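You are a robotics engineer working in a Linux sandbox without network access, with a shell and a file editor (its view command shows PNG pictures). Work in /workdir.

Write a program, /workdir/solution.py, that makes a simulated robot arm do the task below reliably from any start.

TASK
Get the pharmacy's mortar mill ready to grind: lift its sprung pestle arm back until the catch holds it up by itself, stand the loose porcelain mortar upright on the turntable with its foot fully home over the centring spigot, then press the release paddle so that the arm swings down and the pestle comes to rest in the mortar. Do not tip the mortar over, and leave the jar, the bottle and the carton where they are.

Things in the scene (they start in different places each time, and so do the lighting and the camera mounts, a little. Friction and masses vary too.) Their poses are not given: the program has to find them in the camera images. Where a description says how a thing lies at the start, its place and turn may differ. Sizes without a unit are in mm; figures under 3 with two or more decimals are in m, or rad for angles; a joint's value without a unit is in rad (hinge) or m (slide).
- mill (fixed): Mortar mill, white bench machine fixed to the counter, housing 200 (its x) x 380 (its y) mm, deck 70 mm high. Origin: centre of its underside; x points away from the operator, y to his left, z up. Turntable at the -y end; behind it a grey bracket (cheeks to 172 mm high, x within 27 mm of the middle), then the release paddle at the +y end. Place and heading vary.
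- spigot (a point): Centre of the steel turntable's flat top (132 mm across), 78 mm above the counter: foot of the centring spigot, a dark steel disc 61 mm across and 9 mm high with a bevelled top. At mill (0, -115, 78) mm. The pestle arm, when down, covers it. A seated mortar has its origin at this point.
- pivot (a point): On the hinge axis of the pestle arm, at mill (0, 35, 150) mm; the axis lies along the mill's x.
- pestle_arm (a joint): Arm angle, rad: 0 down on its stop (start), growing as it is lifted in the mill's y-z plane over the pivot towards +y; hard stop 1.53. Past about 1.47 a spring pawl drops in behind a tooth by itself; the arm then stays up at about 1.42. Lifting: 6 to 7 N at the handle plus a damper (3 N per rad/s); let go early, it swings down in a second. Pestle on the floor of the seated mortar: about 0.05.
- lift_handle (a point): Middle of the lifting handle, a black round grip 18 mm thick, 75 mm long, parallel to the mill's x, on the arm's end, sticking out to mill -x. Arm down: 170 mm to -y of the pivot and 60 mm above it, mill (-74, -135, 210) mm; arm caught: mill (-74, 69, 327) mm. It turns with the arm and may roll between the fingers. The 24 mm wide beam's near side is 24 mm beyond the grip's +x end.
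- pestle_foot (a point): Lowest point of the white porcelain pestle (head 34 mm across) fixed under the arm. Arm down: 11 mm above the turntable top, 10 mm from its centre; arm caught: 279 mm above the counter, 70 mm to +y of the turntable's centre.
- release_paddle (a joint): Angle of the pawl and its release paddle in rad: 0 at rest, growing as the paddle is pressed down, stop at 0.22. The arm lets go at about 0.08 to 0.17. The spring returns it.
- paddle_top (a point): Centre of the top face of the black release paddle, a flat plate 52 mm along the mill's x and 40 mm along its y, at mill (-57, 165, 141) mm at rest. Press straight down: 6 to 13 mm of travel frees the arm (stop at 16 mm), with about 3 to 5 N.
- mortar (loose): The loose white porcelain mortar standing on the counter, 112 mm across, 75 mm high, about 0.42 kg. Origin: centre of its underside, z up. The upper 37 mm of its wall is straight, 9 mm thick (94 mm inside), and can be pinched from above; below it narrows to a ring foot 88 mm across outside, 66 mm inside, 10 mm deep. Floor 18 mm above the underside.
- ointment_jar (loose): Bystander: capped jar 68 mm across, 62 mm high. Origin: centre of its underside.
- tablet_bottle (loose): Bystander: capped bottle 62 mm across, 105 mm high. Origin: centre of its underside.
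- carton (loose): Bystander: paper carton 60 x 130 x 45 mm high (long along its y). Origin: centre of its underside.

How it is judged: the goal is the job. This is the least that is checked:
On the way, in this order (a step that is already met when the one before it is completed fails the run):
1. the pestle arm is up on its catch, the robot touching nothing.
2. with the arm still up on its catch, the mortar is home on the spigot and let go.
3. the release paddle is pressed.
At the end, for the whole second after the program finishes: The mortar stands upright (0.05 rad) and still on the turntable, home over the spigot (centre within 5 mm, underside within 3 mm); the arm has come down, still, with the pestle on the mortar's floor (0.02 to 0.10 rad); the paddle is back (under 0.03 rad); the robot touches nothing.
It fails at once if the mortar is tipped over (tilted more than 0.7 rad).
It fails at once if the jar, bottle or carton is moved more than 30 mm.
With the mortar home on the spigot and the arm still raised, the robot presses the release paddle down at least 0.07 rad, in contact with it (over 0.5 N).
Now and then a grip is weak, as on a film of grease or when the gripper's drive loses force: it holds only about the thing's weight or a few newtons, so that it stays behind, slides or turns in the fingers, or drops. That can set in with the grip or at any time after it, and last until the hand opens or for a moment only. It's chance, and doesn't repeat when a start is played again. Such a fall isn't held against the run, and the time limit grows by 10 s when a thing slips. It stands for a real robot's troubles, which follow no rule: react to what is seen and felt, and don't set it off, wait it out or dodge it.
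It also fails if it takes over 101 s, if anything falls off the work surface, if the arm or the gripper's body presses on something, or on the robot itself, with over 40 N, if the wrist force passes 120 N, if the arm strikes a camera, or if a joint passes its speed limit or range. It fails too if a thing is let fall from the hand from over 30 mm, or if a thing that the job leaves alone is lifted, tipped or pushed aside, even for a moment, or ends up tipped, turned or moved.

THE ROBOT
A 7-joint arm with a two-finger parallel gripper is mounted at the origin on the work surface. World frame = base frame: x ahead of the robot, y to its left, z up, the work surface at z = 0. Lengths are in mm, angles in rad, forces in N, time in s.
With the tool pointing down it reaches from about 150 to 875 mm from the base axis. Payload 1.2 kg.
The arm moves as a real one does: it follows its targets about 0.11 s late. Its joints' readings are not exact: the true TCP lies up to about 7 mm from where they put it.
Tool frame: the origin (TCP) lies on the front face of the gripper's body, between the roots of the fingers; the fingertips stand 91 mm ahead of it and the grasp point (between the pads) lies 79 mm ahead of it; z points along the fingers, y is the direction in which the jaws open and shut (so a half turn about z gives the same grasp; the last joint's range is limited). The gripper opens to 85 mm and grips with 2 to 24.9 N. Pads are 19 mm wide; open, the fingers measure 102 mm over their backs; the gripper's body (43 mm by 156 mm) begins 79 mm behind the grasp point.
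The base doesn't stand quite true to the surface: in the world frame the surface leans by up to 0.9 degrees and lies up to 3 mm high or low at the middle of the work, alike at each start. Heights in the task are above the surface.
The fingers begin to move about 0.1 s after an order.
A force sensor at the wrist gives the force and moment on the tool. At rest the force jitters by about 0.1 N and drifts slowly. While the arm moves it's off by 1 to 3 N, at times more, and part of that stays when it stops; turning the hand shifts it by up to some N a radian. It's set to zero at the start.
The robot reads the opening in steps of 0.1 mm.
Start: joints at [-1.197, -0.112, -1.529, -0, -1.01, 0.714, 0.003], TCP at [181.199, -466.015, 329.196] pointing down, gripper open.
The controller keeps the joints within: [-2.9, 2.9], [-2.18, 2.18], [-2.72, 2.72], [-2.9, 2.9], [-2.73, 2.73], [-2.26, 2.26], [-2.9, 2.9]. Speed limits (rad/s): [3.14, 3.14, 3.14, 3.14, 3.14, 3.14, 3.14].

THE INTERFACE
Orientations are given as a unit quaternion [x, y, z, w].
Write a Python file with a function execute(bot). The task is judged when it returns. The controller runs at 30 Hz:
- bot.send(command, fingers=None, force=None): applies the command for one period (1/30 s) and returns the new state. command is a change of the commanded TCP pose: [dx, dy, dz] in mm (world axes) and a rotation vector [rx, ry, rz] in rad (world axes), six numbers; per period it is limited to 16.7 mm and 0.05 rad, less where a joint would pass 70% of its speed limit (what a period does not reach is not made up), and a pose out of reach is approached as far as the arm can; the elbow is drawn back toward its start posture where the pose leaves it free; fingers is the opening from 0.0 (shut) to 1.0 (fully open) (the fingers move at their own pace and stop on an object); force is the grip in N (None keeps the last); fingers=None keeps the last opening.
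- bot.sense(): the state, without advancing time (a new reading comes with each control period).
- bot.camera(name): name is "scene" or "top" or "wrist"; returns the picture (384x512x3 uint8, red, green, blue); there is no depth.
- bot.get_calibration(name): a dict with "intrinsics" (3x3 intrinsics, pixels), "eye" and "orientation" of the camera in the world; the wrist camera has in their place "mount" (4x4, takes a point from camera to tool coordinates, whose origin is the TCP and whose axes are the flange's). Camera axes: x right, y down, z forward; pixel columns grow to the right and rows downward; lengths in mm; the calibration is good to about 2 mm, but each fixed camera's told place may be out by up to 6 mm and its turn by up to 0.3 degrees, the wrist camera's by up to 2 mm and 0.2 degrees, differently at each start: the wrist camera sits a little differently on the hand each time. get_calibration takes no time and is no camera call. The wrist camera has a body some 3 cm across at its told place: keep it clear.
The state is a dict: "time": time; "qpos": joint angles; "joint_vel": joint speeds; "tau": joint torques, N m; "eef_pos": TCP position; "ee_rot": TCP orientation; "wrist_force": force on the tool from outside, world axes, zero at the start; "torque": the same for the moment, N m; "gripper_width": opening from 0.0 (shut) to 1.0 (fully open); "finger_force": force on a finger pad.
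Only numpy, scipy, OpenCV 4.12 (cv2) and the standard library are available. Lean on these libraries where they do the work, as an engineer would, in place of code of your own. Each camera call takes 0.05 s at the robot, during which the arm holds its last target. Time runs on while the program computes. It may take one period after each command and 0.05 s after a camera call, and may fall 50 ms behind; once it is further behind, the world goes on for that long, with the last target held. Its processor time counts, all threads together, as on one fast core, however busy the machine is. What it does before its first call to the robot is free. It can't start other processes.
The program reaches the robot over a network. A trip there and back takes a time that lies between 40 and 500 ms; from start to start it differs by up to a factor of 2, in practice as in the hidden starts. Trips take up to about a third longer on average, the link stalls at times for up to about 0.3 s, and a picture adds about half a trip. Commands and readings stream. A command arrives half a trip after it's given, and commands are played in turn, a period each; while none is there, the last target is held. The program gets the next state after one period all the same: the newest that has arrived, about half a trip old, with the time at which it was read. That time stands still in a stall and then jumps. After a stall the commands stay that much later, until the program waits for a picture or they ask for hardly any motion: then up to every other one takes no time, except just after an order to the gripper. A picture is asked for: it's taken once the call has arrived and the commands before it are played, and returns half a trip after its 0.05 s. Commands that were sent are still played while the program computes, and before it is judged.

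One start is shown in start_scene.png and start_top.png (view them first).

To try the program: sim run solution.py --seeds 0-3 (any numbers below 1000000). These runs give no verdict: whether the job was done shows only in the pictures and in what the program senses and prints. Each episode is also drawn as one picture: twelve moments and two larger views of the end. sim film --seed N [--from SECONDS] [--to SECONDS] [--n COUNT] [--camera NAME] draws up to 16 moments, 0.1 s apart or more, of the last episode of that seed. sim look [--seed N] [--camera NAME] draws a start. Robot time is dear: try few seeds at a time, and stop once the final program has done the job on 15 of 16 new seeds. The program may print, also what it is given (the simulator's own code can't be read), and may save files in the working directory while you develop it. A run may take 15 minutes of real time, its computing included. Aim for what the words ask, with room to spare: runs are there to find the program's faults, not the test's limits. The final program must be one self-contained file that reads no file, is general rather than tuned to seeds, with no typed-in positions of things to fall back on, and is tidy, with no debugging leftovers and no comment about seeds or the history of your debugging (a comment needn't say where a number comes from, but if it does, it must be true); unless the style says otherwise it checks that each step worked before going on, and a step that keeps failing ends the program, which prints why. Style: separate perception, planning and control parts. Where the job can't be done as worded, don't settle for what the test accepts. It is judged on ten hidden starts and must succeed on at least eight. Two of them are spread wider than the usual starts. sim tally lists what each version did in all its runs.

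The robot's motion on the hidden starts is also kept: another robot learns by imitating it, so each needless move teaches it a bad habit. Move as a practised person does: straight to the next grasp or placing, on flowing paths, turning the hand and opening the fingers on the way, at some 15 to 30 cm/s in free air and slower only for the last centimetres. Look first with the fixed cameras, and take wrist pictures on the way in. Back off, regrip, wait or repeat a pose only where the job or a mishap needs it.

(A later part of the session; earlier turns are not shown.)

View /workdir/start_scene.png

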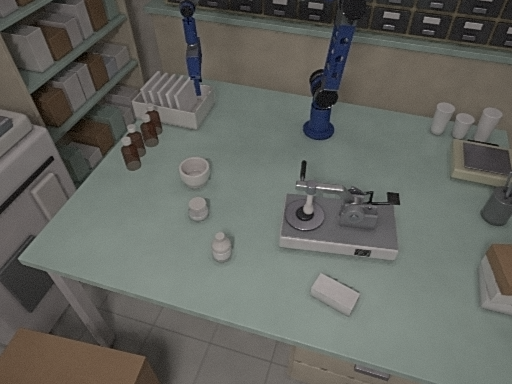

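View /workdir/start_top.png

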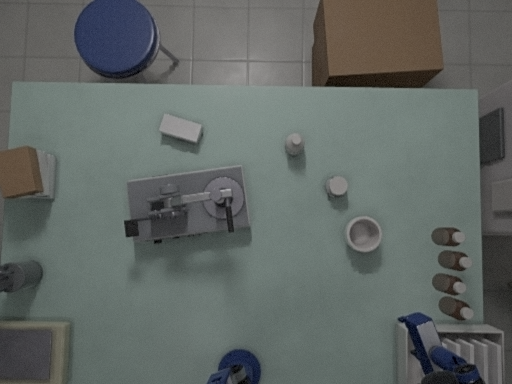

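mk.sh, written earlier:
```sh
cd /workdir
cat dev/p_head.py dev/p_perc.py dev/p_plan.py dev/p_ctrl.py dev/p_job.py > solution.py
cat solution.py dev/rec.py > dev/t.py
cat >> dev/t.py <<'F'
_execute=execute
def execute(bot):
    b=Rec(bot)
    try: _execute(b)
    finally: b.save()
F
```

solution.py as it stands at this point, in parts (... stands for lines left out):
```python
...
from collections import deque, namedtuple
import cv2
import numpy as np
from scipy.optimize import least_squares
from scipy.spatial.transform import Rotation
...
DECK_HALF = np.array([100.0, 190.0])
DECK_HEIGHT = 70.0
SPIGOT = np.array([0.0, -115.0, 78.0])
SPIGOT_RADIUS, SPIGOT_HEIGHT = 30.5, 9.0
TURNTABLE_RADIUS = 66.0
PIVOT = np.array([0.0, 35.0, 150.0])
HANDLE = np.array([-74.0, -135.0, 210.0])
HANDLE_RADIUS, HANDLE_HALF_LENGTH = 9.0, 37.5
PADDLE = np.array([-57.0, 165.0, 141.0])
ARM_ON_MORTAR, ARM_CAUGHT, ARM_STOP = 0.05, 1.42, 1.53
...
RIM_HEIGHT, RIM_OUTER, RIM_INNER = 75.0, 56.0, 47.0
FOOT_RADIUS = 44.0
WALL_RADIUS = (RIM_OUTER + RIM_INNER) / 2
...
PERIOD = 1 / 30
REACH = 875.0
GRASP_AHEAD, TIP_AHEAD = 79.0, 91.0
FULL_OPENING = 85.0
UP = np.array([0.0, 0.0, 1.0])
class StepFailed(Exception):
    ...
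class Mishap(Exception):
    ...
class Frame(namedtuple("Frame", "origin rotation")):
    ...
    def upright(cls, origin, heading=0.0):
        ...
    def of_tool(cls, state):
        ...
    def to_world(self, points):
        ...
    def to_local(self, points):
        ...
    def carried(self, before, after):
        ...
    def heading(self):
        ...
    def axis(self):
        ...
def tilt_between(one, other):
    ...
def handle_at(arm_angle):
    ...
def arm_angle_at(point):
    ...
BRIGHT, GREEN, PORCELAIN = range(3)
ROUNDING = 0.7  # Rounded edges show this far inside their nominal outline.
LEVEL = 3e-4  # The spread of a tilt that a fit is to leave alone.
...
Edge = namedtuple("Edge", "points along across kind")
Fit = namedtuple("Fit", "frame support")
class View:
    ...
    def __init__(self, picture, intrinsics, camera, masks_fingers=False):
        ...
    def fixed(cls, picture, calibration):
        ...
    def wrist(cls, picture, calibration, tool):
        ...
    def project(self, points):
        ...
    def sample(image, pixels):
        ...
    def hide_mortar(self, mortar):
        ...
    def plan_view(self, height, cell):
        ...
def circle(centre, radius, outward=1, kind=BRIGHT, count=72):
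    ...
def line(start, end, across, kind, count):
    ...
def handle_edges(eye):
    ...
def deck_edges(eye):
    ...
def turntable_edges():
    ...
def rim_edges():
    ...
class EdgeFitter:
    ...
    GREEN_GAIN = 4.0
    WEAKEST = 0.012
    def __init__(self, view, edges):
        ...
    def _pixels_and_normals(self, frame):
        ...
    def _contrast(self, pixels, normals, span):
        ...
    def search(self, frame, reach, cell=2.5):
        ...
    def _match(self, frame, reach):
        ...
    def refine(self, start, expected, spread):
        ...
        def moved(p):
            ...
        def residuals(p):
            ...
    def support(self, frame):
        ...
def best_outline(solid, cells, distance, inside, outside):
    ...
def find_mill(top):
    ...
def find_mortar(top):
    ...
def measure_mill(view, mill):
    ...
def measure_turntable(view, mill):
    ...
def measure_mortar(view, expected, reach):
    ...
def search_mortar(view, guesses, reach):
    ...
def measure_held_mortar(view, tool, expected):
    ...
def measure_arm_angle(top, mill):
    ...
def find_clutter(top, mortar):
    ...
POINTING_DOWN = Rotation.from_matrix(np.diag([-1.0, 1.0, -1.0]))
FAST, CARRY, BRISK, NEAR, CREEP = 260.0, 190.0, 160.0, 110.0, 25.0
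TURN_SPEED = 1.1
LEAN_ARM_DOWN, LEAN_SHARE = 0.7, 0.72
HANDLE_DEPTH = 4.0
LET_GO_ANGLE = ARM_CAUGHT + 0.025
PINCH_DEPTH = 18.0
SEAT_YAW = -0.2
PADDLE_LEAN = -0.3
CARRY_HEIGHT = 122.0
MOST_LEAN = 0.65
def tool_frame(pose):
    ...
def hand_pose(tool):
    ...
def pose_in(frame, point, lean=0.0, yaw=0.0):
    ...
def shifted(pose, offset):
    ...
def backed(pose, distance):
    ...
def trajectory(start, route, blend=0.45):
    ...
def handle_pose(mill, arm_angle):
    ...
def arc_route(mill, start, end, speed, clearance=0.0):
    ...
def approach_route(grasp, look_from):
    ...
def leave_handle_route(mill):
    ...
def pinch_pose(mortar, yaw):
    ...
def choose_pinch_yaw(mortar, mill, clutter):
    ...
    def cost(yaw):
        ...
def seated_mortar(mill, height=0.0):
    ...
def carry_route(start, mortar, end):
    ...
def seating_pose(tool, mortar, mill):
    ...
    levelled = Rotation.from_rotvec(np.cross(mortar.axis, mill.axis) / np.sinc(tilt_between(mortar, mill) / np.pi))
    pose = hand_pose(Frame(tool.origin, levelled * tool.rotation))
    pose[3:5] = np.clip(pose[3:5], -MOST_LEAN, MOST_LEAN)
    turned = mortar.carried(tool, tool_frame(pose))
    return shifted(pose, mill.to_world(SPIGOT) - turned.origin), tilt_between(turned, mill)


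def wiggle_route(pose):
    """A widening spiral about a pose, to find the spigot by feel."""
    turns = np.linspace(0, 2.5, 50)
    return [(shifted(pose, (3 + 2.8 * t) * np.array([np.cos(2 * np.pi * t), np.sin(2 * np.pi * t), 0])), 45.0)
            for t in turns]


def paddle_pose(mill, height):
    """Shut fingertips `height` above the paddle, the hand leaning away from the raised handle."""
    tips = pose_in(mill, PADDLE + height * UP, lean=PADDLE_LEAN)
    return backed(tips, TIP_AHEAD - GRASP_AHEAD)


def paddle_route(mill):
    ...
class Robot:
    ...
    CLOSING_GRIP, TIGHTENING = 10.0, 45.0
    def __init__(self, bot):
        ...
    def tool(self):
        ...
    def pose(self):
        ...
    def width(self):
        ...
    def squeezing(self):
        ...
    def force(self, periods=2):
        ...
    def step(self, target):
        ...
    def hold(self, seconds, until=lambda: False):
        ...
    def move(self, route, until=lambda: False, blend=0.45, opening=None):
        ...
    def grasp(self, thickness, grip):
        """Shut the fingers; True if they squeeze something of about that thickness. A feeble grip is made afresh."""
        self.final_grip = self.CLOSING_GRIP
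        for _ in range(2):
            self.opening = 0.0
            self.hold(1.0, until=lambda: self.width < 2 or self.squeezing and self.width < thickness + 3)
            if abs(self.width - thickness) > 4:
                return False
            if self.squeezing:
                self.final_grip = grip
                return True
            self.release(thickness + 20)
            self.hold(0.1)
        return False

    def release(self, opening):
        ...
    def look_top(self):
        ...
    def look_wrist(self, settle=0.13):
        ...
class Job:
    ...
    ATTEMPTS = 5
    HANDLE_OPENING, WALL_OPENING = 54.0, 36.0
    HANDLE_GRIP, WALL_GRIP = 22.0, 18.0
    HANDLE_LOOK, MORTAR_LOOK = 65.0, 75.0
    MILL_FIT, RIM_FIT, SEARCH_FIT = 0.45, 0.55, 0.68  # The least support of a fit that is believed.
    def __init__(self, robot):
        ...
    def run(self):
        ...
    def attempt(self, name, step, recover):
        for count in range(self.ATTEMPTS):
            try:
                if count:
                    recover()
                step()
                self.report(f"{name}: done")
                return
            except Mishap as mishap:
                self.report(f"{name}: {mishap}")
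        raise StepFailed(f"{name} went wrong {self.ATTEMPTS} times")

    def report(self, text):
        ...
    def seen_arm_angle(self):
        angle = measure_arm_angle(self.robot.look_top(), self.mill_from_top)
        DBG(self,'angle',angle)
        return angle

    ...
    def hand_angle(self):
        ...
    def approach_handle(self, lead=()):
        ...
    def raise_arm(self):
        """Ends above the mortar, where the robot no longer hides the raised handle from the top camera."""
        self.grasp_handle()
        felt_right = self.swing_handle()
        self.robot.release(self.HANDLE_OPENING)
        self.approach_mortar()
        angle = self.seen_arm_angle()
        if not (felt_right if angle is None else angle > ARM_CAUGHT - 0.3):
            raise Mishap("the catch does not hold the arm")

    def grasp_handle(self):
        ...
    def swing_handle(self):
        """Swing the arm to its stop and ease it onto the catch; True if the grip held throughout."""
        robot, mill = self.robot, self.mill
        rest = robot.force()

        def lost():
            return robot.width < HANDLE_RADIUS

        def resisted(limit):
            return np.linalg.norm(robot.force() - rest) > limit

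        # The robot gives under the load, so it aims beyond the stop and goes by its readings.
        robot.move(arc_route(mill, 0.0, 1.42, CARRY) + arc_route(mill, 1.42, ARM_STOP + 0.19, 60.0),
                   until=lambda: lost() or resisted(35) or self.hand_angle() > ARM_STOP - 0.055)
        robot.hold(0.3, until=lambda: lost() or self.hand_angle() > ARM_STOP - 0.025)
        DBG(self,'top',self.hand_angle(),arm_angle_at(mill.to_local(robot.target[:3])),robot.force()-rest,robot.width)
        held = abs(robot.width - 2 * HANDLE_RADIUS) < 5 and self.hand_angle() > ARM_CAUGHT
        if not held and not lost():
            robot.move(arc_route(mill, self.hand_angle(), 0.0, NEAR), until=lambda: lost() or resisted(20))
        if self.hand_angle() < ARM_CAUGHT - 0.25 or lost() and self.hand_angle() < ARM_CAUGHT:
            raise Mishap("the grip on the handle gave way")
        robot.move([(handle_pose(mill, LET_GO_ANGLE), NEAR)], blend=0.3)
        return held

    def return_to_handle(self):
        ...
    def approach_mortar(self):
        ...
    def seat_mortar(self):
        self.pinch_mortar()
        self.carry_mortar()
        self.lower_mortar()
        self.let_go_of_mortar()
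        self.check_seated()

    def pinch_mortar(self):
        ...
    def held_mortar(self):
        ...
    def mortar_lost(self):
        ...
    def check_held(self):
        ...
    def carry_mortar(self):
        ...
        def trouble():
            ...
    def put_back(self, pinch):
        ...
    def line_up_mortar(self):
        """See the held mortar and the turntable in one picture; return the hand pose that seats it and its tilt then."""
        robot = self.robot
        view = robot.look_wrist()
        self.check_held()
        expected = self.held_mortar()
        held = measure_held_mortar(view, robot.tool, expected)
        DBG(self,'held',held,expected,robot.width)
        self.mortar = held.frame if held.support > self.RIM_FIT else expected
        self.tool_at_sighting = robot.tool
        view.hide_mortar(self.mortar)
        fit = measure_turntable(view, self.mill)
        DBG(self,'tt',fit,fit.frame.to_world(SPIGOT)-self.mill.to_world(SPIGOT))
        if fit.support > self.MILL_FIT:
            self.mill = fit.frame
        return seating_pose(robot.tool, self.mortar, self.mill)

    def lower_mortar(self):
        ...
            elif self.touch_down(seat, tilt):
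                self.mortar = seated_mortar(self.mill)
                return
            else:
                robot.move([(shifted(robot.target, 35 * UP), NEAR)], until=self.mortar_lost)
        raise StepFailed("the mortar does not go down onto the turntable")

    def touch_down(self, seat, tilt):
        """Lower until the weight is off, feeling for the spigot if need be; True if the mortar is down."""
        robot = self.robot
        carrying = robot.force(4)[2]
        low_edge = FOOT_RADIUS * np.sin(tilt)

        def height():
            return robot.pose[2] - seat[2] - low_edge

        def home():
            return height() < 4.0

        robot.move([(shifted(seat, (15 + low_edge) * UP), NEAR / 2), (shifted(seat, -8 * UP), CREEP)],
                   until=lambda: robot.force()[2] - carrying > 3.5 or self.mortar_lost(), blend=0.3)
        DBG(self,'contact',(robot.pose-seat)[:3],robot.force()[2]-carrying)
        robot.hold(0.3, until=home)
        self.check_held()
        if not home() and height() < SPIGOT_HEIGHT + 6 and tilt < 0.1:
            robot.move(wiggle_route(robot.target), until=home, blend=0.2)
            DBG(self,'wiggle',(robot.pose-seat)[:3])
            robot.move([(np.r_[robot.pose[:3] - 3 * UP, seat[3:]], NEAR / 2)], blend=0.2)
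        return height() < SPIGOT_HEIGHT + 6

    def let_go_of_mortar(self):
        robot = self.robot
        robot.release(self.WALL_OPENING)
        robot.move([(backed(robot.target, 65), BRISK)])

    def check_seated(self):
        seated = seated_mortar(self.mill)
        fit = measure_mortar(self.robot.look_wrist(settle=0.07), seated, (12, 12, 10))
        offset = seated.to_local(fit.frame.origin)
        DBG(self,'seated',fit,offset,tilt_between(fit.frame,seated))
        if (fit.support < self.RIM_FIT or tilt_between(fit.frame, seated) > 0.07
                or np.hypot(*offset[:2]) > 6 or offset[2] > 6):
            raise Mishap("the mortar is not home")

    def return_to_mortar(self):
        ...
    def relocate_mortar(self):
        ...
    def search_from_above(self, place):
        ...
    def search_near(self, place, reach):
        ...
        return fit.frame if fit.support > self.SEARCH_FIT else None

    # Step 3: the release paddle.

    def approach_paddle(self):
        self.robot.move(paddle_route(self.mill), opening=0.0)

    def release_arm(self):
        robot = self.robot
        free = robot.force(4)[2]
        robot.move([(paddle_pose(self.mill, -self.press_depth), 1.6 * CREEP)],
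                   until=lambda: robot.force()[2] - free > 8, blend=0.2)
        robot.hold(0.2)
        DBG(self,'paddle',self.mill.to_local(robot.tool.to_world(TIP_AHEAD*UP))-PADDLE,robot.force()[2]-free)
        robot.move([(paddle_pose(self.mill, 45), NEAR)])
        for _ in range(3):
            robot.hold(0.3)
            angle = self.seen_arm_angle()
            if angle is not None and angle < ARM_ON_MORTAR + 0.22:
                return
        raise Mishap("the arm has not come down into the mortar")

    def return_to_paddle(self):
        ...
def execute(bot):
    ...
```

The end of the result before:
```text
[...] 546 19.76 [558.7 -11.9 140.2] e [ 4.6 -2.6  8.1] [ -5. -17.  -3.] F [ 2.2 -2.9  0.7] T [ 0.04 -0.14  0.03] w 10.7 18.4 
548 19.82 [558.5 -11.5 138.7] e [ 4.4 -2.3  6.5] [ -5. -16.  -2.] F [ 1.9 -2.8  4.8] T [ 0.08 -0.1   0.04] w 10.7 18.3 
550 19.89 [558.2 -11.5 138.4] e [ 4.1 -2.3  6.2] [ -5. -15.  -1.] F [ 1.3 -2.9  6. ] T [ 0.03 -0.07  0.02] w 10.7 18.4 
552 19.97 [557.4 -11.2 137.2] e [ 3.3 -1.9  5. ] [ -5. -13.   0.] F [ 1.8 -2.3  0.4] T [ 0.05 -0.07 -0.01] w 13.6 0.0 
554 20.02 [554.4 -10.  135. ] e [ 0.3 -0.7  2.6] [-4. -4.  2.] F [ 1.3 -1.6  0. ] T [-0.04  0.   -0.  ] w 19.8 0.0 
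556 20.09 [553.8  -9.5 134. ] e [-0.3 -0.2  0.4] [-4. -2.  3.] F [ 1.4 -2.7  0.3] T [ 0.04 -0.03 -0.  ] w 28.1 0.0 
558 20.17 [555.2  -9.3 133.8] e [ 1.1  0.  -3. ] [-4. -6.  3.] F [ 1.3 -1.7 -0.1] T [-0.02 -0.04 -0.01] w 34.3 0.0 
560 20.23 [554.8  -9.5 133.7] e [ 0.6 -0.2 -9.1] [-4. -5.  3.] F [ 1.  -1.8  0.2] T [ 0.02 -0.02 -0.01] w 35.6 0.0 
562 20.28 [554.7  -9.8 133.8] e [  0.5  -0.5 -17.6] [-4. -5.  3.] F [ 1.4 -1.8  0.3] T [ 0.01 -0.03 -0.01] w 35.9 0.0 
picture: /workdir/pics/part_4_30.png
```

```bash
cd /workdir/dev; python3 - <<'E'
import re
s=open('p_plan.py').read()
i=s.index('def wiggle_route'); j=s.index('def paddle_pose'); s=s[:i]+s[j:]
open('p_plan.py','w').write(s)
s=open('p_ctrl.py').read()
s=s.replace("self.hold(1.0, until=lambda: self.width < 2 or self.squeezing and self.width < thickness + 3)","self.hold(1.4, until=lambda: self.width < 2 or (self.squeezing and self.width < thickness + 3))")
open('p_ctrl.py','w').write(s)
s=open('p_job.py').read()
s=re.sub(r' *DBG\(.*\n','',s)
i=s.index('    def touch_down'); j=s.index('    def let_go_of_mortar')
s=s[:i]+'''    def touch_down(self, seat, tilt):
        """Lower until the weight is off the hand; True if the mortar is then down on the turntable or spigot."""
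        robot = self.robot
        carrying = robot.force(4)[2]
        low_edge = FOOT_RADIUS * np.sin(tilt)

        def height():
            return robot.pose[2] - seat[2] - low_edge

        def resting():
            return robot.force()[2] - carrying > 3.5 or self.mortar_lost()

        last_stretch = [(shifted(seat, -8 * UP), CREEP)]
        robot.move([(shifted(seat, (15 + low_edge) * UP), NEAR / 2), *last_stretch], until=resting, blend=0.3)
        if not robot.hold(0.3, until=lambda: height() < 4) and not resting():
            robot.move(last_stretch, until=resting, blend=0.2)
        self.check_held()
        return height() < SPIGOT_HEIGHT + 6

'''+s[j:]
s=s.replace('''                step()
                self.report(f"{name}: done")
''','''                outcome = step()
                self.report(f"{name}: done, {outcome}")
''')
s=s.replace('''        angle = measure_arm_angle(self.robot.look_top(), self.mill_from_top)
        return angle
''','''        return measure_arm_angle(self.robot.look_top(), self.mill_from_top)
''')
s=s.replace('''"""Ends above the mortar, where the robot no longer hides the raised handle from the top camera."""''','''"""Ends above the mortar, from where the top camera would show a handle that has come down again."""''')
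s=s.replace("felt_right = self.swing_handle()","self.swing_handle()")
s=s.replace('''        if not (felt_right if angle is None else angle > ARM_CAUGHT - 0.3):
            raise Mishap("the catch does not hold the arm")
''','''        if angle is None:
            return "the handle is gone from its low place"
        if angle < ARM_CAUGHT - 0.3:
            raise Mishap("the catch does not hold the arm")
        return f"the arm stays at {angle:.2f} rad"
''')
s=s.replace('''ease it onto the catch; True if the grip held throughout."""''','''ease it back to the catch. A loosening grip takes it down again."""''').replace("        return held\n","")
s=s.replace("or lost() and self.hand_angle() < ARM_CAUGHT:","or (lost() and self.hand_angle() < ARM_CAUGHT):")
s=s.replace("        self.check_seated()\n","        return self.check_seated()\n")
s=s.replace('''        if (fit.support < self.RIM_FIT or tilt_between(fit.frame, seated) > 0.07
                or np.hypot(*offset[:2]) > 6 or offset[2] > 6):
            raise Mishap("the mortar is not home")
''','''        aside, high = np.hypot(*offset[:2]), offset[2]
        if fit.support < self.RIM_FIT or tilt_between(fit.frame, seated) > 0.05 or aside > 6 or high > 5:
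            raise Mishap("the mortar is not home")
        return f"it stands level, {aside:.1f} mm off centre and {high:.1f} mm high"
''')
s=s.replace('''ARM_ON_MORTAR + 0.22:
                return
''','''ARM_ON_MORTAR + 0.22:
                return f"the arm is down at about {angle:.2f} rad"
''')
s=s.replace('''    def release_arm(self):
''','''    def release_arm(self):
        """Press the paddle to its stop, let it come back and see the arm down."""
''')
s=s.replace('''"""See the held mortar and the turntable in one picture; return the hand pose that seats it and its tilt then."""''','''"""See the held mortar and the turntable in one picture, and plan the seating from that."""''')
open('p_job.py','w').write(s)
E
cd ..; bash dev/mk.sh; awk 'length>120' solution.py; cat solution.py
```

View /workdir/pics/part_4_30.png

```text
"""Set up the mortar mill: latch the pestle arm, seat the mortar, release the arm.

Lengths are in mm, angles in rad, forces in N. The file has four parts:
perception (pictures to poses), planning (poses to hand paths), control (paths to
commands) and the job, which runs the steps and checks each of them.
"""
from collections import deque, namedtuple

import cv2
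import numpy as np
from scipy.optimize import least_squares
from scipy.spatial.transform import Rotation

# The mill, in its own frame.
DECK_HALF = np.array([100.0, 190.0])
DECK_HEIGHT = 70.0
SPIGOT = np.array([0.0, -115.0, 78.0])
SPIGOT_RADIUS, SPIGOT_HEIGHT = 30.5, 9.0
TURNTABLE_RADIUS = 66.0
PIVOT = np.array([0.0, 35.0, 150.0])
HANDLE = np.array([-74.0, -135.0, 210.0])
HANDLE_RADIUS, HANDLE_HALF_LENGTH = 9.0, 37.5
PADDLE = np.array([-57.0, 165.0, 141.0])
ARM_ON_MORTAR, ARM_CAUGHT, ARM_STOP = 0.05, 1.42, 1.53

# The mortar.
RIM_HEIGHT, RIM_OUTER, RIM_INNER = 75.0, 56.0, 47.0
FOOT_RADIUS = 44.0
WALL_RADIUS = (RIM_OUTER + RIM_INNER) / 2

# The robot.
PERIOD = 1 / 30
REACH = 875.0
GRASP_AHEAD, TIP_AHEAD = 79.0, 91.0
FULL_OPENING = 85.0
UP = np.array([0.0, 0.0, 1.0])


class StepFailed(Exception):
    """A step cannot be completed; the message says why."""


class Mishap(Exception):
    """One attempt at a step went wrong; the step may be tried again."""


class Frame(namedtuple("Frame", "origin rotation")):
    """A rigid pose in the world."""

    @classmethod
    def upright(cls, origin, heading=0.0):
        return cls(np.array(origin, float), Rotation.from_euler("z", heading))

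    @classmethod
    def of_tool(cls, state):
        return cls(np.array(state["eef_pos"]), Rotation.from_quat(state["ee_rot"]))

    def to_world(self, points):
        return self.origin + self.rotation.apply(points)

    def to_local(self, points):
        return self.rotation.inv().apply(points - self.origin)

    def carried(self, before, after):
        """This pose after moving rigidly with a frame that went from before to after."""
        turn = after.rotation * before.rotation.inv()
        return Frame(after.origin + turn.apply(self.origin - before.origin), turn * self.rotation)

    @property
    def heading(self):
        x_axis = self.rotation.apply([1.0, 0.0, 0.0])
        return np.arctan2(x_axis[1], x_axis[0])

    @property
    def axis(self):
        return self.rotation.apply(UP)


def tilt_between(one, other):
    return np.arccos(np.clip(one.axis @ other.axis, -1, 1))


def handle_at(arm_angle):
    """Middle of the lifting handle in the mill's frame."""
    return PIVOT + Rotation.from_euler("x", -arm_angle).apply(HANDLE - PIVOT)


def arm_angle_at(point):
    """The arm angle that puts the handle nearest to a point in the mill's frame."""
    now, down = point - PIVOT, HANDLE - PIVOT
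    return np.arctan2(now[2], -now[1]) - np.arctan2(down[2], -down[1])


# ---------------------------------------------------------------- perception

BRIGHT, GREEN, PORCELAIN = range(3)
ROUNDING = 0.7  # Rounded edges show this far inside their nominal outline.
LEVEL = 3e-4  # The spread of a tilt that a fit is to leave alone.

# Points of an outline in the object's frame. Along `across` the picture gets darker (BRIGHT), less
# green (GREEN), or leaves the mortar's rim (PORCELAIN), which may look darker, greener or, in shadow, lighter.
Edge = namedtuple("Edge", "points along across kind")
Fit = namedtuple("Fit", "frame support")


class View:
    """A picture with its camera's pose, as brightness and as greenness (blind to shadows)."""

    def __init__(self, picture, intrinsics, camera, masks_fingers=False):
        self.camera = camera
        self.focal, self.centre = np.diag(intrinsics)[:2], intrinsics[:2, 2]
        red, green, blue = cv2.split(cv2.GaussianBlur(picture.astype(np.float32), (0, 0), 0.8))
        level = (red + green + blue) / 3 + 30
        self.bright = np.log(level)
        self.green = (green - red) / level
        self.usable = np.zeros(level.shape, np.float32)
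        self.usable[3:-3, 3:-3] = 1
        if masks_fingers:
            fingers = ((blue - red) / level > 0.2).astype(np.uint8)
            self.usable[cv2.dilate(fingers, np.ones((9, 25), np.uint8)) > 0] = 0

    @classmethod
    def fixed(cls, picture, calibration):
        camera = Frame(np.array(calibration["eye"]), Rotation.from_quat(calibration["orientation"]))
        return cls(picture, np.array(calibration["intrinsics"]), camera)

    @classmethod
    def wrist(cls, picture, calibration, tool):
        mount = np.array(calibration["mount"])
        camera = Frame(tool.to_world(mount[:3, 3]), tool.rotation * Rotation.from_matrix(mount[:3, :3]))
        return cls(picture, np.array(calibration["intrinsics"]), camera, masks_fingers=True)

    def project(self, points):
        local = (points - self.camera.origin) @ self.camera.rotation.as_matrix()
        return local[..., :2] / np.maximum(local[..., 2:], 1.0) * self.focal + self.centre

    @staticmethod
    def sample(image, pixels):
        """Values of an image at a two-dimensional array of pixel positions."""
        return cv2.remap(image, pixels.astype(np.float32), None, cv2.INTER_LINEAR)

    def hide_mortar(self, mortar):
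        """Ignore the part of the picture that the mortar covers."""
        rings = [circle([0, 0, z], radius).points for z, radius in ((RIM_HEIGHT, 59), (38, 59), (0, 47))]
        pixels = self.project(mortar.to_world(np.vstack(rings))).astype(np.int32)
        cv2.fillConvexPoly(self.usable, cv2.convexHull(pixels), 0)

    def plan_view(self, height, cell):
        """How unlike the green counter each cell of a level plane looks (0 to 1), and the cells' xy."""
        x, y = np.meshgrid(np.arange(0, 950, cell), np.arange(-750, 650, cell), indexing="ij")
        green = self.sample(self.green, self.project(np.dstack([x, y, np.full(x.shape, height)])))
        return np.clip(1.5 - 2 * green / np.median(green), 0, 1), np.dstack([x, y])


def circle(centre, radius, outward=1, kind=BRIGHT, count=72):
    angle = np.linspace(0, 2 * np.pi, count, endpoint=False)
    radial = np.column_stack([np.cos(angle), np.sin(angle), np.zeros(count)])
    return Edge(centre + radius * radial, np.cross(UP, radial), outward * radial, kind)


def line(start, end, across, kind, count):
    along = np.subtract(end, start) / np.linalg.norm(np.subtract(end, start))
    return Edge(np.linspace(start, end, count), np.tile(along, (count, 1)), np.tile(across, (count, 1)), kind)


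def handle_edges(eye):
    """Outline of the lowered black handle as seen from `eye` (in the mill's frame)."""
    middle, x_axis = HANDLE, np.array([1.0, 0.0, 0.0])
    side = np.cross(x_axis, eye - middle)
    side /= np.linalg.norm(side)
    half, radius = (HANDLE_HALF_LENGTH - 4) * x_axis, (HANDLE_RADIUS - ROUNDING) * side
    return [line(middle + s * radius - half, middle + s * radius + half, -s * side, BRIGHT, 24) for s in (-1, 1)]


def deck_edges(eye):
    """Those edges of the deck that stand against the counter as seen from `eye`."""
    edges = []
    for k in (0, 1):
        outward, along = np.eye(3)[k], np.eye(3)[1 - k] * (DECK_HALF[1 - k] - 15)
        for sign in (-1, 1):
            if sign * eye[k] < DECK_HALF[k]:
                middle = sign * (DECK_HALF[k] - ROUNDING) * outward + (DECK_HEIGHT - 3) * UP
                edges.append(line(middle - along, middle + along, -sign * outward, GREEN, 40))
    return edges


def turntable_edges():
    return [circle(SPIGOT, TURNTABLE_RADIUS - ROUNDING / 2, 1, count=120),
            circle(SPIGOT + 3 * UP, SPIGOT_RADIUS - ROUNDING / 2, -1, count=36)]


def rim_edges():
    centre = RIM_HEIGHT * UP
    return [circle(centre, RIM_OUTER - ROUNDING, 1, PORCELAIN), circle(centre, RIM_INNER, -1, PORCELAIN)]


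class EdgeFitter:
    """Fits the pose of a rigid outline to the edges in one view."""

    GREEN_GAIN = 4.0
    WEAKEST = 0.012

    def __init__(self, view, edges):
        self.view = view
        self.points, self.along, self.across = (np.vstack([e[k] for e in edges]) for k in range(3))
        self.kind = np.concatenate([np.full(len(e.points), e.kind) for e in edges])[:, None]

    def _pixels_and_normals(self, frame):
        pixels, ahead, beside = (self.view.project(frame.to_world(self.points + step))
                                 for step in (0, self.along, self.across))
        normals = (ahead - pixels)[:, ::-1] * [1, -1]
        normals *= np.sign(np.sum(normals * (beside - pixels), axis=1))[:, None]
        return pixels, normals / (np.linalg.norm(normals, axis=1, keepdims=True) + 1e-9)

    def _contrast(self, pixels, normals, span):
        """Contrast per pixel across the edge at trial places; pixels is (points, trials, 2)."""
        before, after = ((pixels + s * span * normals[:, None]).astype(np.float32) for s in (-1, 1))
        darker, greyer = ((View.sample(image, before) - View.sample(image, after)) / (2 * span)
                          for image in (self.view.bright, self.view.green))
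        greyer *= self.GREEN_GAIN
        off_rim = np.maximum(np.maximum(darker, -0.7 * darker), -greyer)
        contrast = np.choose(self.kind, [darker, greyer, off_rim])
        return contrast * (View.sample(self.view.usable, pixels) > 0.99)

    def search(self, frame, reach, cell=2.5):
        """The best of a grid of shifts of `frame`, up to `reach` (x, y, z) each way."""
        axes = [np.arange(-(r // c), r // c + 1) * c for r, c in zip(reach, (cell, cell, 2 * cell))]
        shifts = np.stack(np.meshgrid(*axes), axis=-1).reshape(-1, 3)
        _, normals = self._pixels_and_normals(frame)
        pixels = self.view.project(frame.to_world(self.points)[:, None] + shifts)
        score = np.clip(self._contrast(pixels, normals, 2.5), -0.01, 0.04).sum(axis=0)
        return Frame(frame.origin + shifts[score.argmax()], frame.rotation)

    def _match(self, frame, reach):
        """Per point: the nearby edge pixel, the normal, and whether there is an edge at all."""
        pixels, normals = self._pixels_and_normals(frame)
        offsets = np.arange(-reach, reach + 0.1, 0.25)
        contrast = self._contrast(pixels[:, None] + offsets[:, None] * normals[:, None], normals, 0.75)
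        best = contrast.argmax(axis=1)
        found = (contrast.max(axis=1) > self.WEAKEST) & (best > 0) & (best < len(offsets) - 1)
        return pixels + offsets[best, None] * normals, normals, found, offsets[best]

    def refine(self, start, expected, spread):
        """Robust fit from `start`, held near `expected` by `spread` (3 shifts, 3 turns)."""
        def moved(p):
            return Frame(expected.origin + p[:3], Rotation.from_rotvec(p[3:]) * expected.rotation)

        def residuals(p):
            pixels = self.view.project(moved(p).to_world(self.points[found]))
            miss = np.sum((pixels - targets[found]) * normals[found], axis=1)
            return np.r_[np.sign(miss) * np.sqrt(np.log1p((miss / softness) ** 2)), p / spread]

        spread = np.array(spread, float)
        p = np.r_[start.origin - expected.origin, (start.rotation * expected.rotation.inv()).as_rotvec()]
        for reach, softness in ((7, 3.0), (4, 1.5), (3, 1.0)):
            targets, normals, found, _ = self._match(moved(p), reach)
            p = least_squares(residuals, p, x_scale=spread, max_nfev=6, ftol=1e-3).x
        return Fit(moved(p), self.support(moved(p)))

    def support(self, frame):
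        """Share of the outline's visible points that have an edge within two pixels."""
        pixels, _, found, offsets = self._match(frame, 4.0)
        visible = View.sample(self.view.usable, pixels[:, None])[:, 0] > 0.99
        return np.sum(found & (np.abs(offsets) <= 2)) / max(visible.sum(), 30)


def best_outline(solid, cells, distance, inside, outside):
    """Score and place of the best match of a shape given as a map of signed distance."""
    inner, outer = (distance < 0) & (distance > -inside), (distance > 0) & (distance < outside)
    kernel = (inner / inner.sum() - outer / outer.sum()).astype(np.float32)
    score = cv2.filter2D(solid, -1, kernel, borderType=cv2.BORDER_REPLICATE)
    score[np.linalg.norm(cells, axis=2) > REACH] = 0
    best = np.unravel_index(score.argmax(), score.shape)
    return score[best], cells[best]


def find_mill(top):
    """The mill's pose from the top camera: the deck's outline, with the black handle telling its ends apart."""
    cell = 10.0
    solid, cells = top.plan_view(DECK_HEIGHT, cell)
    x, y = np.mgrid[-25:26, -25:26] * cell
    matches = []
    for heading in np.arange(-np.pi / 2, np.pi / 2, 0.07):
        c, s = np.cos(heading), np.sin(heading)
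        distance = np.maximum(np.abs(c * x + s * y) - DECK_HALF[0], np.abs(c * y - s * x) - DECK_HALF[1])
        matches.append((*best_outline(solid, cells, distance, 30, 30), heading))
    score, place, heading = max(matches, key=lambda match: match[0])
    if score < 0.4:
        raise StepFailed("the mill is not to be seen")
    rough = Frame.upright([*place, 0], heading)
    fitter = EdgeFitter(top, deck_edges(rough.to_local(top.camera.origin)))
    mill = fitter.refine(rough, rough, (20, 20, 0.1, LEVEL, LEVEL, 0.1)).frame
    turned = Frame.upright(mill.origin, mill.heading + np.pi)
    black = np.array([HANDLE - [20, 0, 0], HANDLE, HANDLE + [20, 0, 0], PADDLE])
    return min((mill, turned), key=lambda m: top.sample(top.bright, top.project(m.to_world(black))[None]).sum())


def find_mortar(top):
    """The pose of the mortar standing on the counter, from the top camera, or None."""
    cell = 3.0
    solid, cells = top.plan_view(RIM_HEIGHT - 8, cell)
    distance = np.hypot(*np.mgrid[-26:27, -26:27] * cell) - RIM_OUTER - 1
    score, place = best_outline(solid, cells, distance, 18, 16)
    return Frame.upright([*place, 0]) if score > 0.55 else None


def measure_mill(view, mill):
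    """The mill's pose from a wrist picture of the handle and turntable, arm down."""
    eye = mill.to_local(view.camera.origin)
    fitter = EdgeFitter(view, handle_edges(eye) + turntable_edges() + deck_edges(eye))
    return fitter.refine(fitter.search(mill, (20, 20, 10)), mill, (15, 15, 3, 2 * LEVEL, 2 * LEVEL, 0.002))


def measure_turntable(view, mill):
    """The mill's pose from a wrist picture of what the held mortar leaves visible of the turntable."""
    fitter = EdgeFitter(view, turntable_edges() + deck_edges(mill.to_local(view.camera.origin)))
    return fitter.refine(fitter.search(mill, (10, 10, 0), cell=1.5), mill, (6, 6, 0.7, LEVEL, LEVEL, 0.01))


def measure_mortar(view, expected, reach):
    """The mortar's pose from a wrist picture of its rim. Its lean is taken as expected unless clearly different."""
    fitter = EdgeFitter(view, rim_edges())
    start = fitter.search(expected, reach)
    free = fitter.refine(start, expected, (30, 30, 20, 0.3, 0.3, LEVEL))
    if tilt_between(free.frame, expected) > 0.05:
        return free
    return fitter.refine(free.frame, expected, (30, 30, 20, 5 * LEVEL, 5 * LEVEL, LEVEL))


def search_mortar(view, guesses, reach):
< truncated lines 331-583 >
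...      return False
            if self.squeezing:
                self.final_grip = grip
                return True
            self.release(thickness + 20)
            self.hold(0.1)
        return False

    def release(self, opening):
        """Open the fingers to at least `opening` and wait until they are off what they held."""
        self.opening = min(max(opening, self.width + 10), FULL_OPENING)
        clear = min(self.width + 2, self.opening - 2)
        self.hold(1.0, until=lambda: self.width > clear)

    def look_top(self):
        picture = self.bot.camera("top")
        self.state = self.bot.sense()
        return View.fixed(picture, self.bot.get_calibration("top"))

    def look_wrist(self, settle=0.13):
        """A wrist picture once the arm has come to rest; its standing error is trimmed away on the occasion."""
        self.hold(settle)
        picture = self.bot.camera("wrist")
        self.state = self.bot.sense()
        error = (self.target - self.pose) * [0.5, 0.5, 1, 1, 1, 0.5]
        self.trim += error
        self.target = self.target - error
        return View.wrist(picture, self.bot.get_calibration("wrist"), self.tool)


# ----------------------------------------------------------------------- job

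class Job:
    """The three steps, each checked, and tried again after a mishap."""

    ATTEMPTS = 5
    HANDLE_OPENING, WALL_OPENING = 54.0, 36.0
    HANDLE_GRIP, WALL_GRIP = 22.0, 18.0
    HANDLE_LOOK, MORTAR_LOOK = 65.0, 75.0
    MILL_FIT, RIM_FIT, SEARCH_FIT = 0.45, 0.55, 0.68  # The least support of a fit that is believed.

    def __init__(self, robot):
        self.robot = robot
        top = robot.look_top()
        self.mill = self.mill_from_top = find_mill(top)
        self.mortar = find_mortar(top)
        if self.mortar is None:
            raise StepFailed("the mortar is not to be seen")
        self.clutter = find_clutter(top, self.mortar)
        self.pinch_yaw = choose_pinch_yaw(self.mortar, self.mill, self.clutter)
        self.tool_at_sighting = None
        self.press_depth = 19.0

    def run(self):
        self.approach_handle()
        self.attempt("raising the arm", self.raise_arm, self.return_to_handle)
        self.attempt("seating the mortar", self.seat_mortar, self.return_to_mortar)
        self.approach_paddle()
        self.attempt("releasing the arm", self.release_arm, self.return_to_paddle)

    def attempt(self, name, step, recover):
        for count in range(self.ATTEMPTS):
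            try:
                if count:
                    recover()
                outcome = step()
                self.report(f"{name}: done, {outcome}")
                return
            except Mishap as mishap:
                self.report(f"{name}: {mishap}")
        raise StepFailed(f"{name} went wrong {self.ATTEMPTS} times")

    def report(self, text):
        print(f"{self.robot.state['time']:5.1f} s  {text}")

    def seen_arm_angle(self):
        return measure_arm_angle(self.robot.look_top(), self.mill_from_top)

    # Step 1: the pestle arm onto its catch.

    def hand_angle(self):
        return arm_angle_at(self.mill.to_local(self.robot.pose[:3]))

    def approach_handle(self, lead=()):
        route = approach_route(handle_pose(self.mill, 0.0), self.HANDLE_LOOK)
        self.robot.move([*lead, *route], opening=self.HANDLE_OPENING)

    def raise_arm(self):
        """Ends above the mortar, from where the top camera would show a handle that has come down again."""
        self.grasp_handle()
        self.swing_handle()
        self.robot.release(self.HANDLE_OPENING)
        self.approach_mortar()
        angle = self.seen_arm_angle()
        if angle is None:
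            return "the handle is gone from its low place"
        if angle < ARM_CAUGHT - 0.3:
            raise Mishap("the catch does not hold the arm")
        return f"the arm stays at {angle:.2f} rad"

    def grasp_handle(self):
        robot = self.robot
        fit = measure_mill(robot.look_wrist(), self.mill)
        if fit.support < self.MILL_FIT:
            raise Mishap("the wrist camera does not find the handle")
        self.mill = fit.frame
        robot.move([(handle_pose(self.mill, 0.0), NEAR)])
        if not robot.grasp(2 * HANDLE_RADIUS, self.HANDLE_GRIP):
            raise Mishap("no firm grip on the handle")

    def swing_handle(self):
        """Swing the arm to its stop and ease it back to the catch. A loosening grip takes it down again."""
        robot, mill = self.robot, self.mill
        rest = robot.force()

        def lost():
            return robot.width < HANDLE_RADIUS

        def resisted(limit):
            return np.linalg.norm(robot.force() - rest) > limit

        # The robot gives under the load, so it aims beyond the stop and goes by its readings.
        robot.move(arc_route(mill, 0.0, 1.42, CARRY) + arc_route(mill, 1.42, ARM_STOP + 0.19, 60.0),
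                   until=lambda: lost() or resisted(35) or self.hand_angle() > ARM_STOP - 0.055)
        robot.hold(0.3, until=lambda: lost() or self.hand_angle() > ARM_STOP - 0.025)
        held = abs(robot.width - 2 * HANDLE_RADIUS) < 5 and self.hand_angle() > ARM_CAUGHT
        if not held and not lost():
            robot.move(arc_route(mill, self.hand_angle(), 0.0, NEAR), until=lambda: lost() or resisted(20))
        if self.hand_angle() < ARM_CAUGHT - 0.25 or (lost() and self.hand_angle() < ARM_CAUGHT):
            raise Mishap("the grip on the handle gave way")
        robot.move([(handle_pose(mill, LET_GO_ANGLE), NEAR)], blend=0.3)

    def return_to_handle(self):
        """Back to where the wrist camera looks at the lowered handle, keeping out of the arm's swing."""
        robot, angle = self.robot, self.hand_angle()
        robot.release(self.HANDLE_OPENING)
        if np.linalg.norm(self.mill.to_local(robot.pose[:3]) - handle_at(angle)) < 80 and angle > -0.3:
            robot.move(arc_route(self.mill, angle, 0.0, FAST, self.HANDLE_LOOK))
        else:
            self.approach_handle([(shifted(robot.target, 90 * UP), FAST)])

    # Step 2: the mortar onto the spigot.

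    def approach_mortar(self):
        route = approach_route(pinch_pose(self.mortar, self.pinch_yaw), self.MORTAR_LOOK)
        self.robot.move(leave_handle_route(self.mill) + route, opening=self.WALL_OPENING)

    def seat_mortar(self):
        self.pinch_mortar()
        self.carry_mortar()
        self.lower_mortar()
        self.let_go_of_mortar()
        return self.check_seated()

    def pinch_mortar(self):
        robot = self.robot
        fit = measure_mortar(robot.look_wrist(settle=0.03), self.mortar, (22, 22, 10))
        if fit.support < self.RIM_FIT:
            raise Mishap("the wrist camera does not find the mortar")
        self.mortar = fit.frame
        pinch = pinch_pose(self.mortar, self.pinch_yaw)
        robot.move([(backed(pinch, 45), NEAR), (pinch, NEAR)])
        if not robot.grasp(RIM_OUTER - RIM_INNER, self.WALL_GRIP):
            self.let_go_of_mortar()
            raise Mishap("no firm grip on the mortar")
        self.tool_at_sighting = robot.tool

    def held_mortar(self):
        """Where the mortar is if it has not moved in the fingers since it was last seen."""
        return self.mortar.carried(self.tool_at_sighting, self.robot.tool)

    def mortar_lost(self):
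        return self.robot.width < 4

    def check_held(self):
        if self.mortar_lost():
            self.mortar = self.held_mortar()
            raise Mishap("the mortar slipped out of the fingers")

    def carry_mortar(self):
        """Carry the mortar to above the spigot. If it sags, put it back, or, near the deck, go on higher."""
        robot = self.robot
        start, rest, widths = robot.target, robot.force(), []

        def trouble():
            widths.append(robot.width)
            sagging = robot.width > min(widths) + 1.8 or not robot.squeezing
            return sagging or np.linalg.norm(robot.force() - rest) > 18

        over = pinch_pose(seated_mortar(self.mill, 30), SEAT_YAW)
        if not robot.move(carry_route(start, self.mortar, over), until=trouble):
            return
        self.check_held()
        if self.mill.to_local(self.held_mortar().origin)[1] < -DECK_HALF[1] - RIM_OUTER:
            self.put_back(start)
            raise Mishap("the grip on the mortar loosened")
        over = shifted(over, 50 * UP)
        clear = np.r_[robot.pose[:2], over[2], robot.target[3:]]
        robot.move([(clear, CARRY), (over, BRISK)], until=self.mortar_lost, blend=0.25)
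        self.check_held()

    def put_back(self, pinch):
        """Stand the mortar down where it was picked up; hanging askew, it touches early."""
        robot = self.robot
        above = np.r_[pinch[:2], robot.target[2], pinch[3:]]
        if np.linalg.norm(above[:2] - robot.target[:2]) > 10:
            robot.move([(above, CARRY)], until=self.mortar_lost, blend=0.3)
            self.check_held()
        carrying = robot.force()[2]
        robot.move([(pinch, 2.4 * CREEP)], until=lambda: robot.force()[2] - carrying > 5, blend=0.2)
        self.let_go_of_mortar()

    def line_up_mortar(self):
        """See the held mortar and the turntable in one picture, and plan the seating from that."""
        robot = self.robot
        view = robot.look_wrist()
        self.check_held()
        expected = self.held_mortar()
        held = measure_held_mortar(view, robot.tool, expected)
        self.mortar = held.frame if held.support > self.RIM_FIT else expected
        self.tool_at_sighting = robot.tool
        view.hide_mortar(self.mortar)
        fit = measure_turntable(view, self.mill)
        if fit.support > self.MILL_FIT:
            self.mill = fit.frame
        return seating_pose(robot.tool, self.mortar, self.mill)

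    def lower_mortar(self):
        """Stand the mortar on the turntable. It is not let go while it rests on anything higher."""
        robot = self.robot
        for tries_left in (3, 2, 1, 0):
            seat, tilt = self.line_up_mortar()
            needs_levelling = np.linalg.norm(seat[3:] - robot.target[3:]) > 0.15
            if needs_levelling and tries_left > 1:
                robot.move([(shifted(seat, 40 * UP), NEAR)], until=self.mortar_lost)
            elif self.touch_down(seat, tilt):
                self.mortar = seated_mortar(self.mill)
                return
            else:
                robot.move([(shifted(robot.target, 35 * UP), NEAR)], until=self.mortar_lost)
        raise StepFailed("the mortar does not go down onto the turntable")

    def touch_down(self, seat, tilt):
        """Lower until the weight is off the hand; True if the mortar is then down on the turntable or spigot."""
        robot = self.robot
        carrying = robot.force(4)[2]
        low_edge = FOOT_RADIUS * np.sin(tilt)

        def height():
            return robot.pose[2] - seat[2] - low_edge

        def resting():
            return robot.force()[2] - carrying > 3.5 or self.mortar_lost()

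        last_stretch = [(shifted(seat, -8 * UP), CREEP)]
        robot.move([(shifted(seat, (15 + low_edge) * UP), NEAR / 2), *last_stretch], until=resting, blend=0.3)
        if not robot.hold(0.3, until=lambda: height() < 4) and not resting():
            robot.move(last_stretch, until=resting, blend=0.2)
        self.check_held()
        return height() < SPIGOT_HEIGHT + 6

    def let_go_of_mortar(self):
        robot = self.robot
        robot.release(self.WALL_OPENING)
        robot.move([(backed(robot.target, 65), BRISK)])

    def check_seated(self):
        seated = seated_mortar(self.mill)
        fit = measure_mortar(self.robot.look_wrist(settle=0.07), seated, (12, 12, 10))
        offset = seated.to_local(fit.frame.origin)
        aside, high = np.hypot(*offset[:2]), offset[2]
        if fit.support < self.RIM_FIT or tilt_between(fit.frame, seated) > 0.05 or aside > 6 or high > 5:
            raise Mishap("the mortar is not home")
        return f"it stands level, {aside:.1f} mm off centre and {high:.1f} mm high"

    def return_to_mortar(self):
        """Find the mortar again, on the counter or on the mill, and go to where the wrist camera looks at it."""
        robot = self.robot
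        robot.opening = self.WALL_OPENING
        self.mortar = self.relocate_mortar()
        self.pinch_yaw = choose_pinch_yaw(self.mortar, self.mill, self.clutter)
        look = backed(pinch_pose(self.mortar, self.pinch_yaw), self.MORTAR_LOOK)
        height = max(look[2], robot.target[2])
        robot.move([(np.r_[robot.target[:2], height, robot.target[3:]], BRISK),
                    (np.r_[look[:2], height, look[3:]], FAST), (look, BRISK)])
        robot.hold(0.1)

    def relocate_mortar(self):
        """Look for the mortar near where it was last: from here, then from higher up, then with the top camera."""
        last = self.mortar.origin[:2]
        mortar = self.search_near(last, 60) or self.search_from_above(last)
        if mortar is None:
            self.robot.move([(pose_in(self.mill, [-330, -300, 290]), FAST)])
            blob = find_mortar(self.robot.look_top())
            mortar = blob and self.search_from_above(blob.origin[:2])
        if mortar is None:
            raise StepFailed("the mortar is not to be found standing upright")
        return mortar

    def search_from_above(self, place):
        """From well above a place, or from as near to that as the raised pestle allows."""
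        x, y, _ = self.mill.to_local(np.r_[place, 0])
        self.robot.move([(pose_in(self.mill, [x, min(y - WALL_RADIUS, -175), 290]), FAST)])
        return self.search_near(place, 130)

    def search_near(self, place, reach):
        guesses = [Frame.upright([*place, height]) for height in (0.0, SPIGOT[2])]
        fit = search_mortar(self.robot.look_wrist(), guesses, (reach, reach, 0))
        return fit.frame if fit.support > self.SEARCH_FIT else None

    # Step 3: the release paddle.

    def approach_paddle(self):
        self.robot.move(paddle_route(self.mill), opening=0.0)

    def release_arm(self):
        """Press the paddle to its stop, let it come back and see the arm down."""
        robot = self.robot
        free = robot.force(4)[2]
        robot.move([(paddle_pose(self.mill, -self.press_depth), 1.6 * CREEP)],
                   until=lambda: robot.force()[2] - free > 8, blend=0.2)
        robot.hold(0.2)
        robot.move([(paddle_pose(self.mill, 45), NEAR)])
        for _ in range(3):
            robot.hold(0.3)
            angle = self.seen_arm_angle()
            if angle is not None and angle < ARM_ON_MORTAR + 0.22:
                return f"the arm is down at about {angle:.2f} rad"
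        raise Mishap("the arm has not come down into the mortar")

    def return_to_paddle(self):
        self.press_depth += 5
        self.robot.move([(paddle_pose(self.mill, 12), NEAR)])


def execute(bot):
    try:
        Job(Robot(bot)).run()
    except StepFailed as failure:
        print(f"Stopped: {failure}")
```

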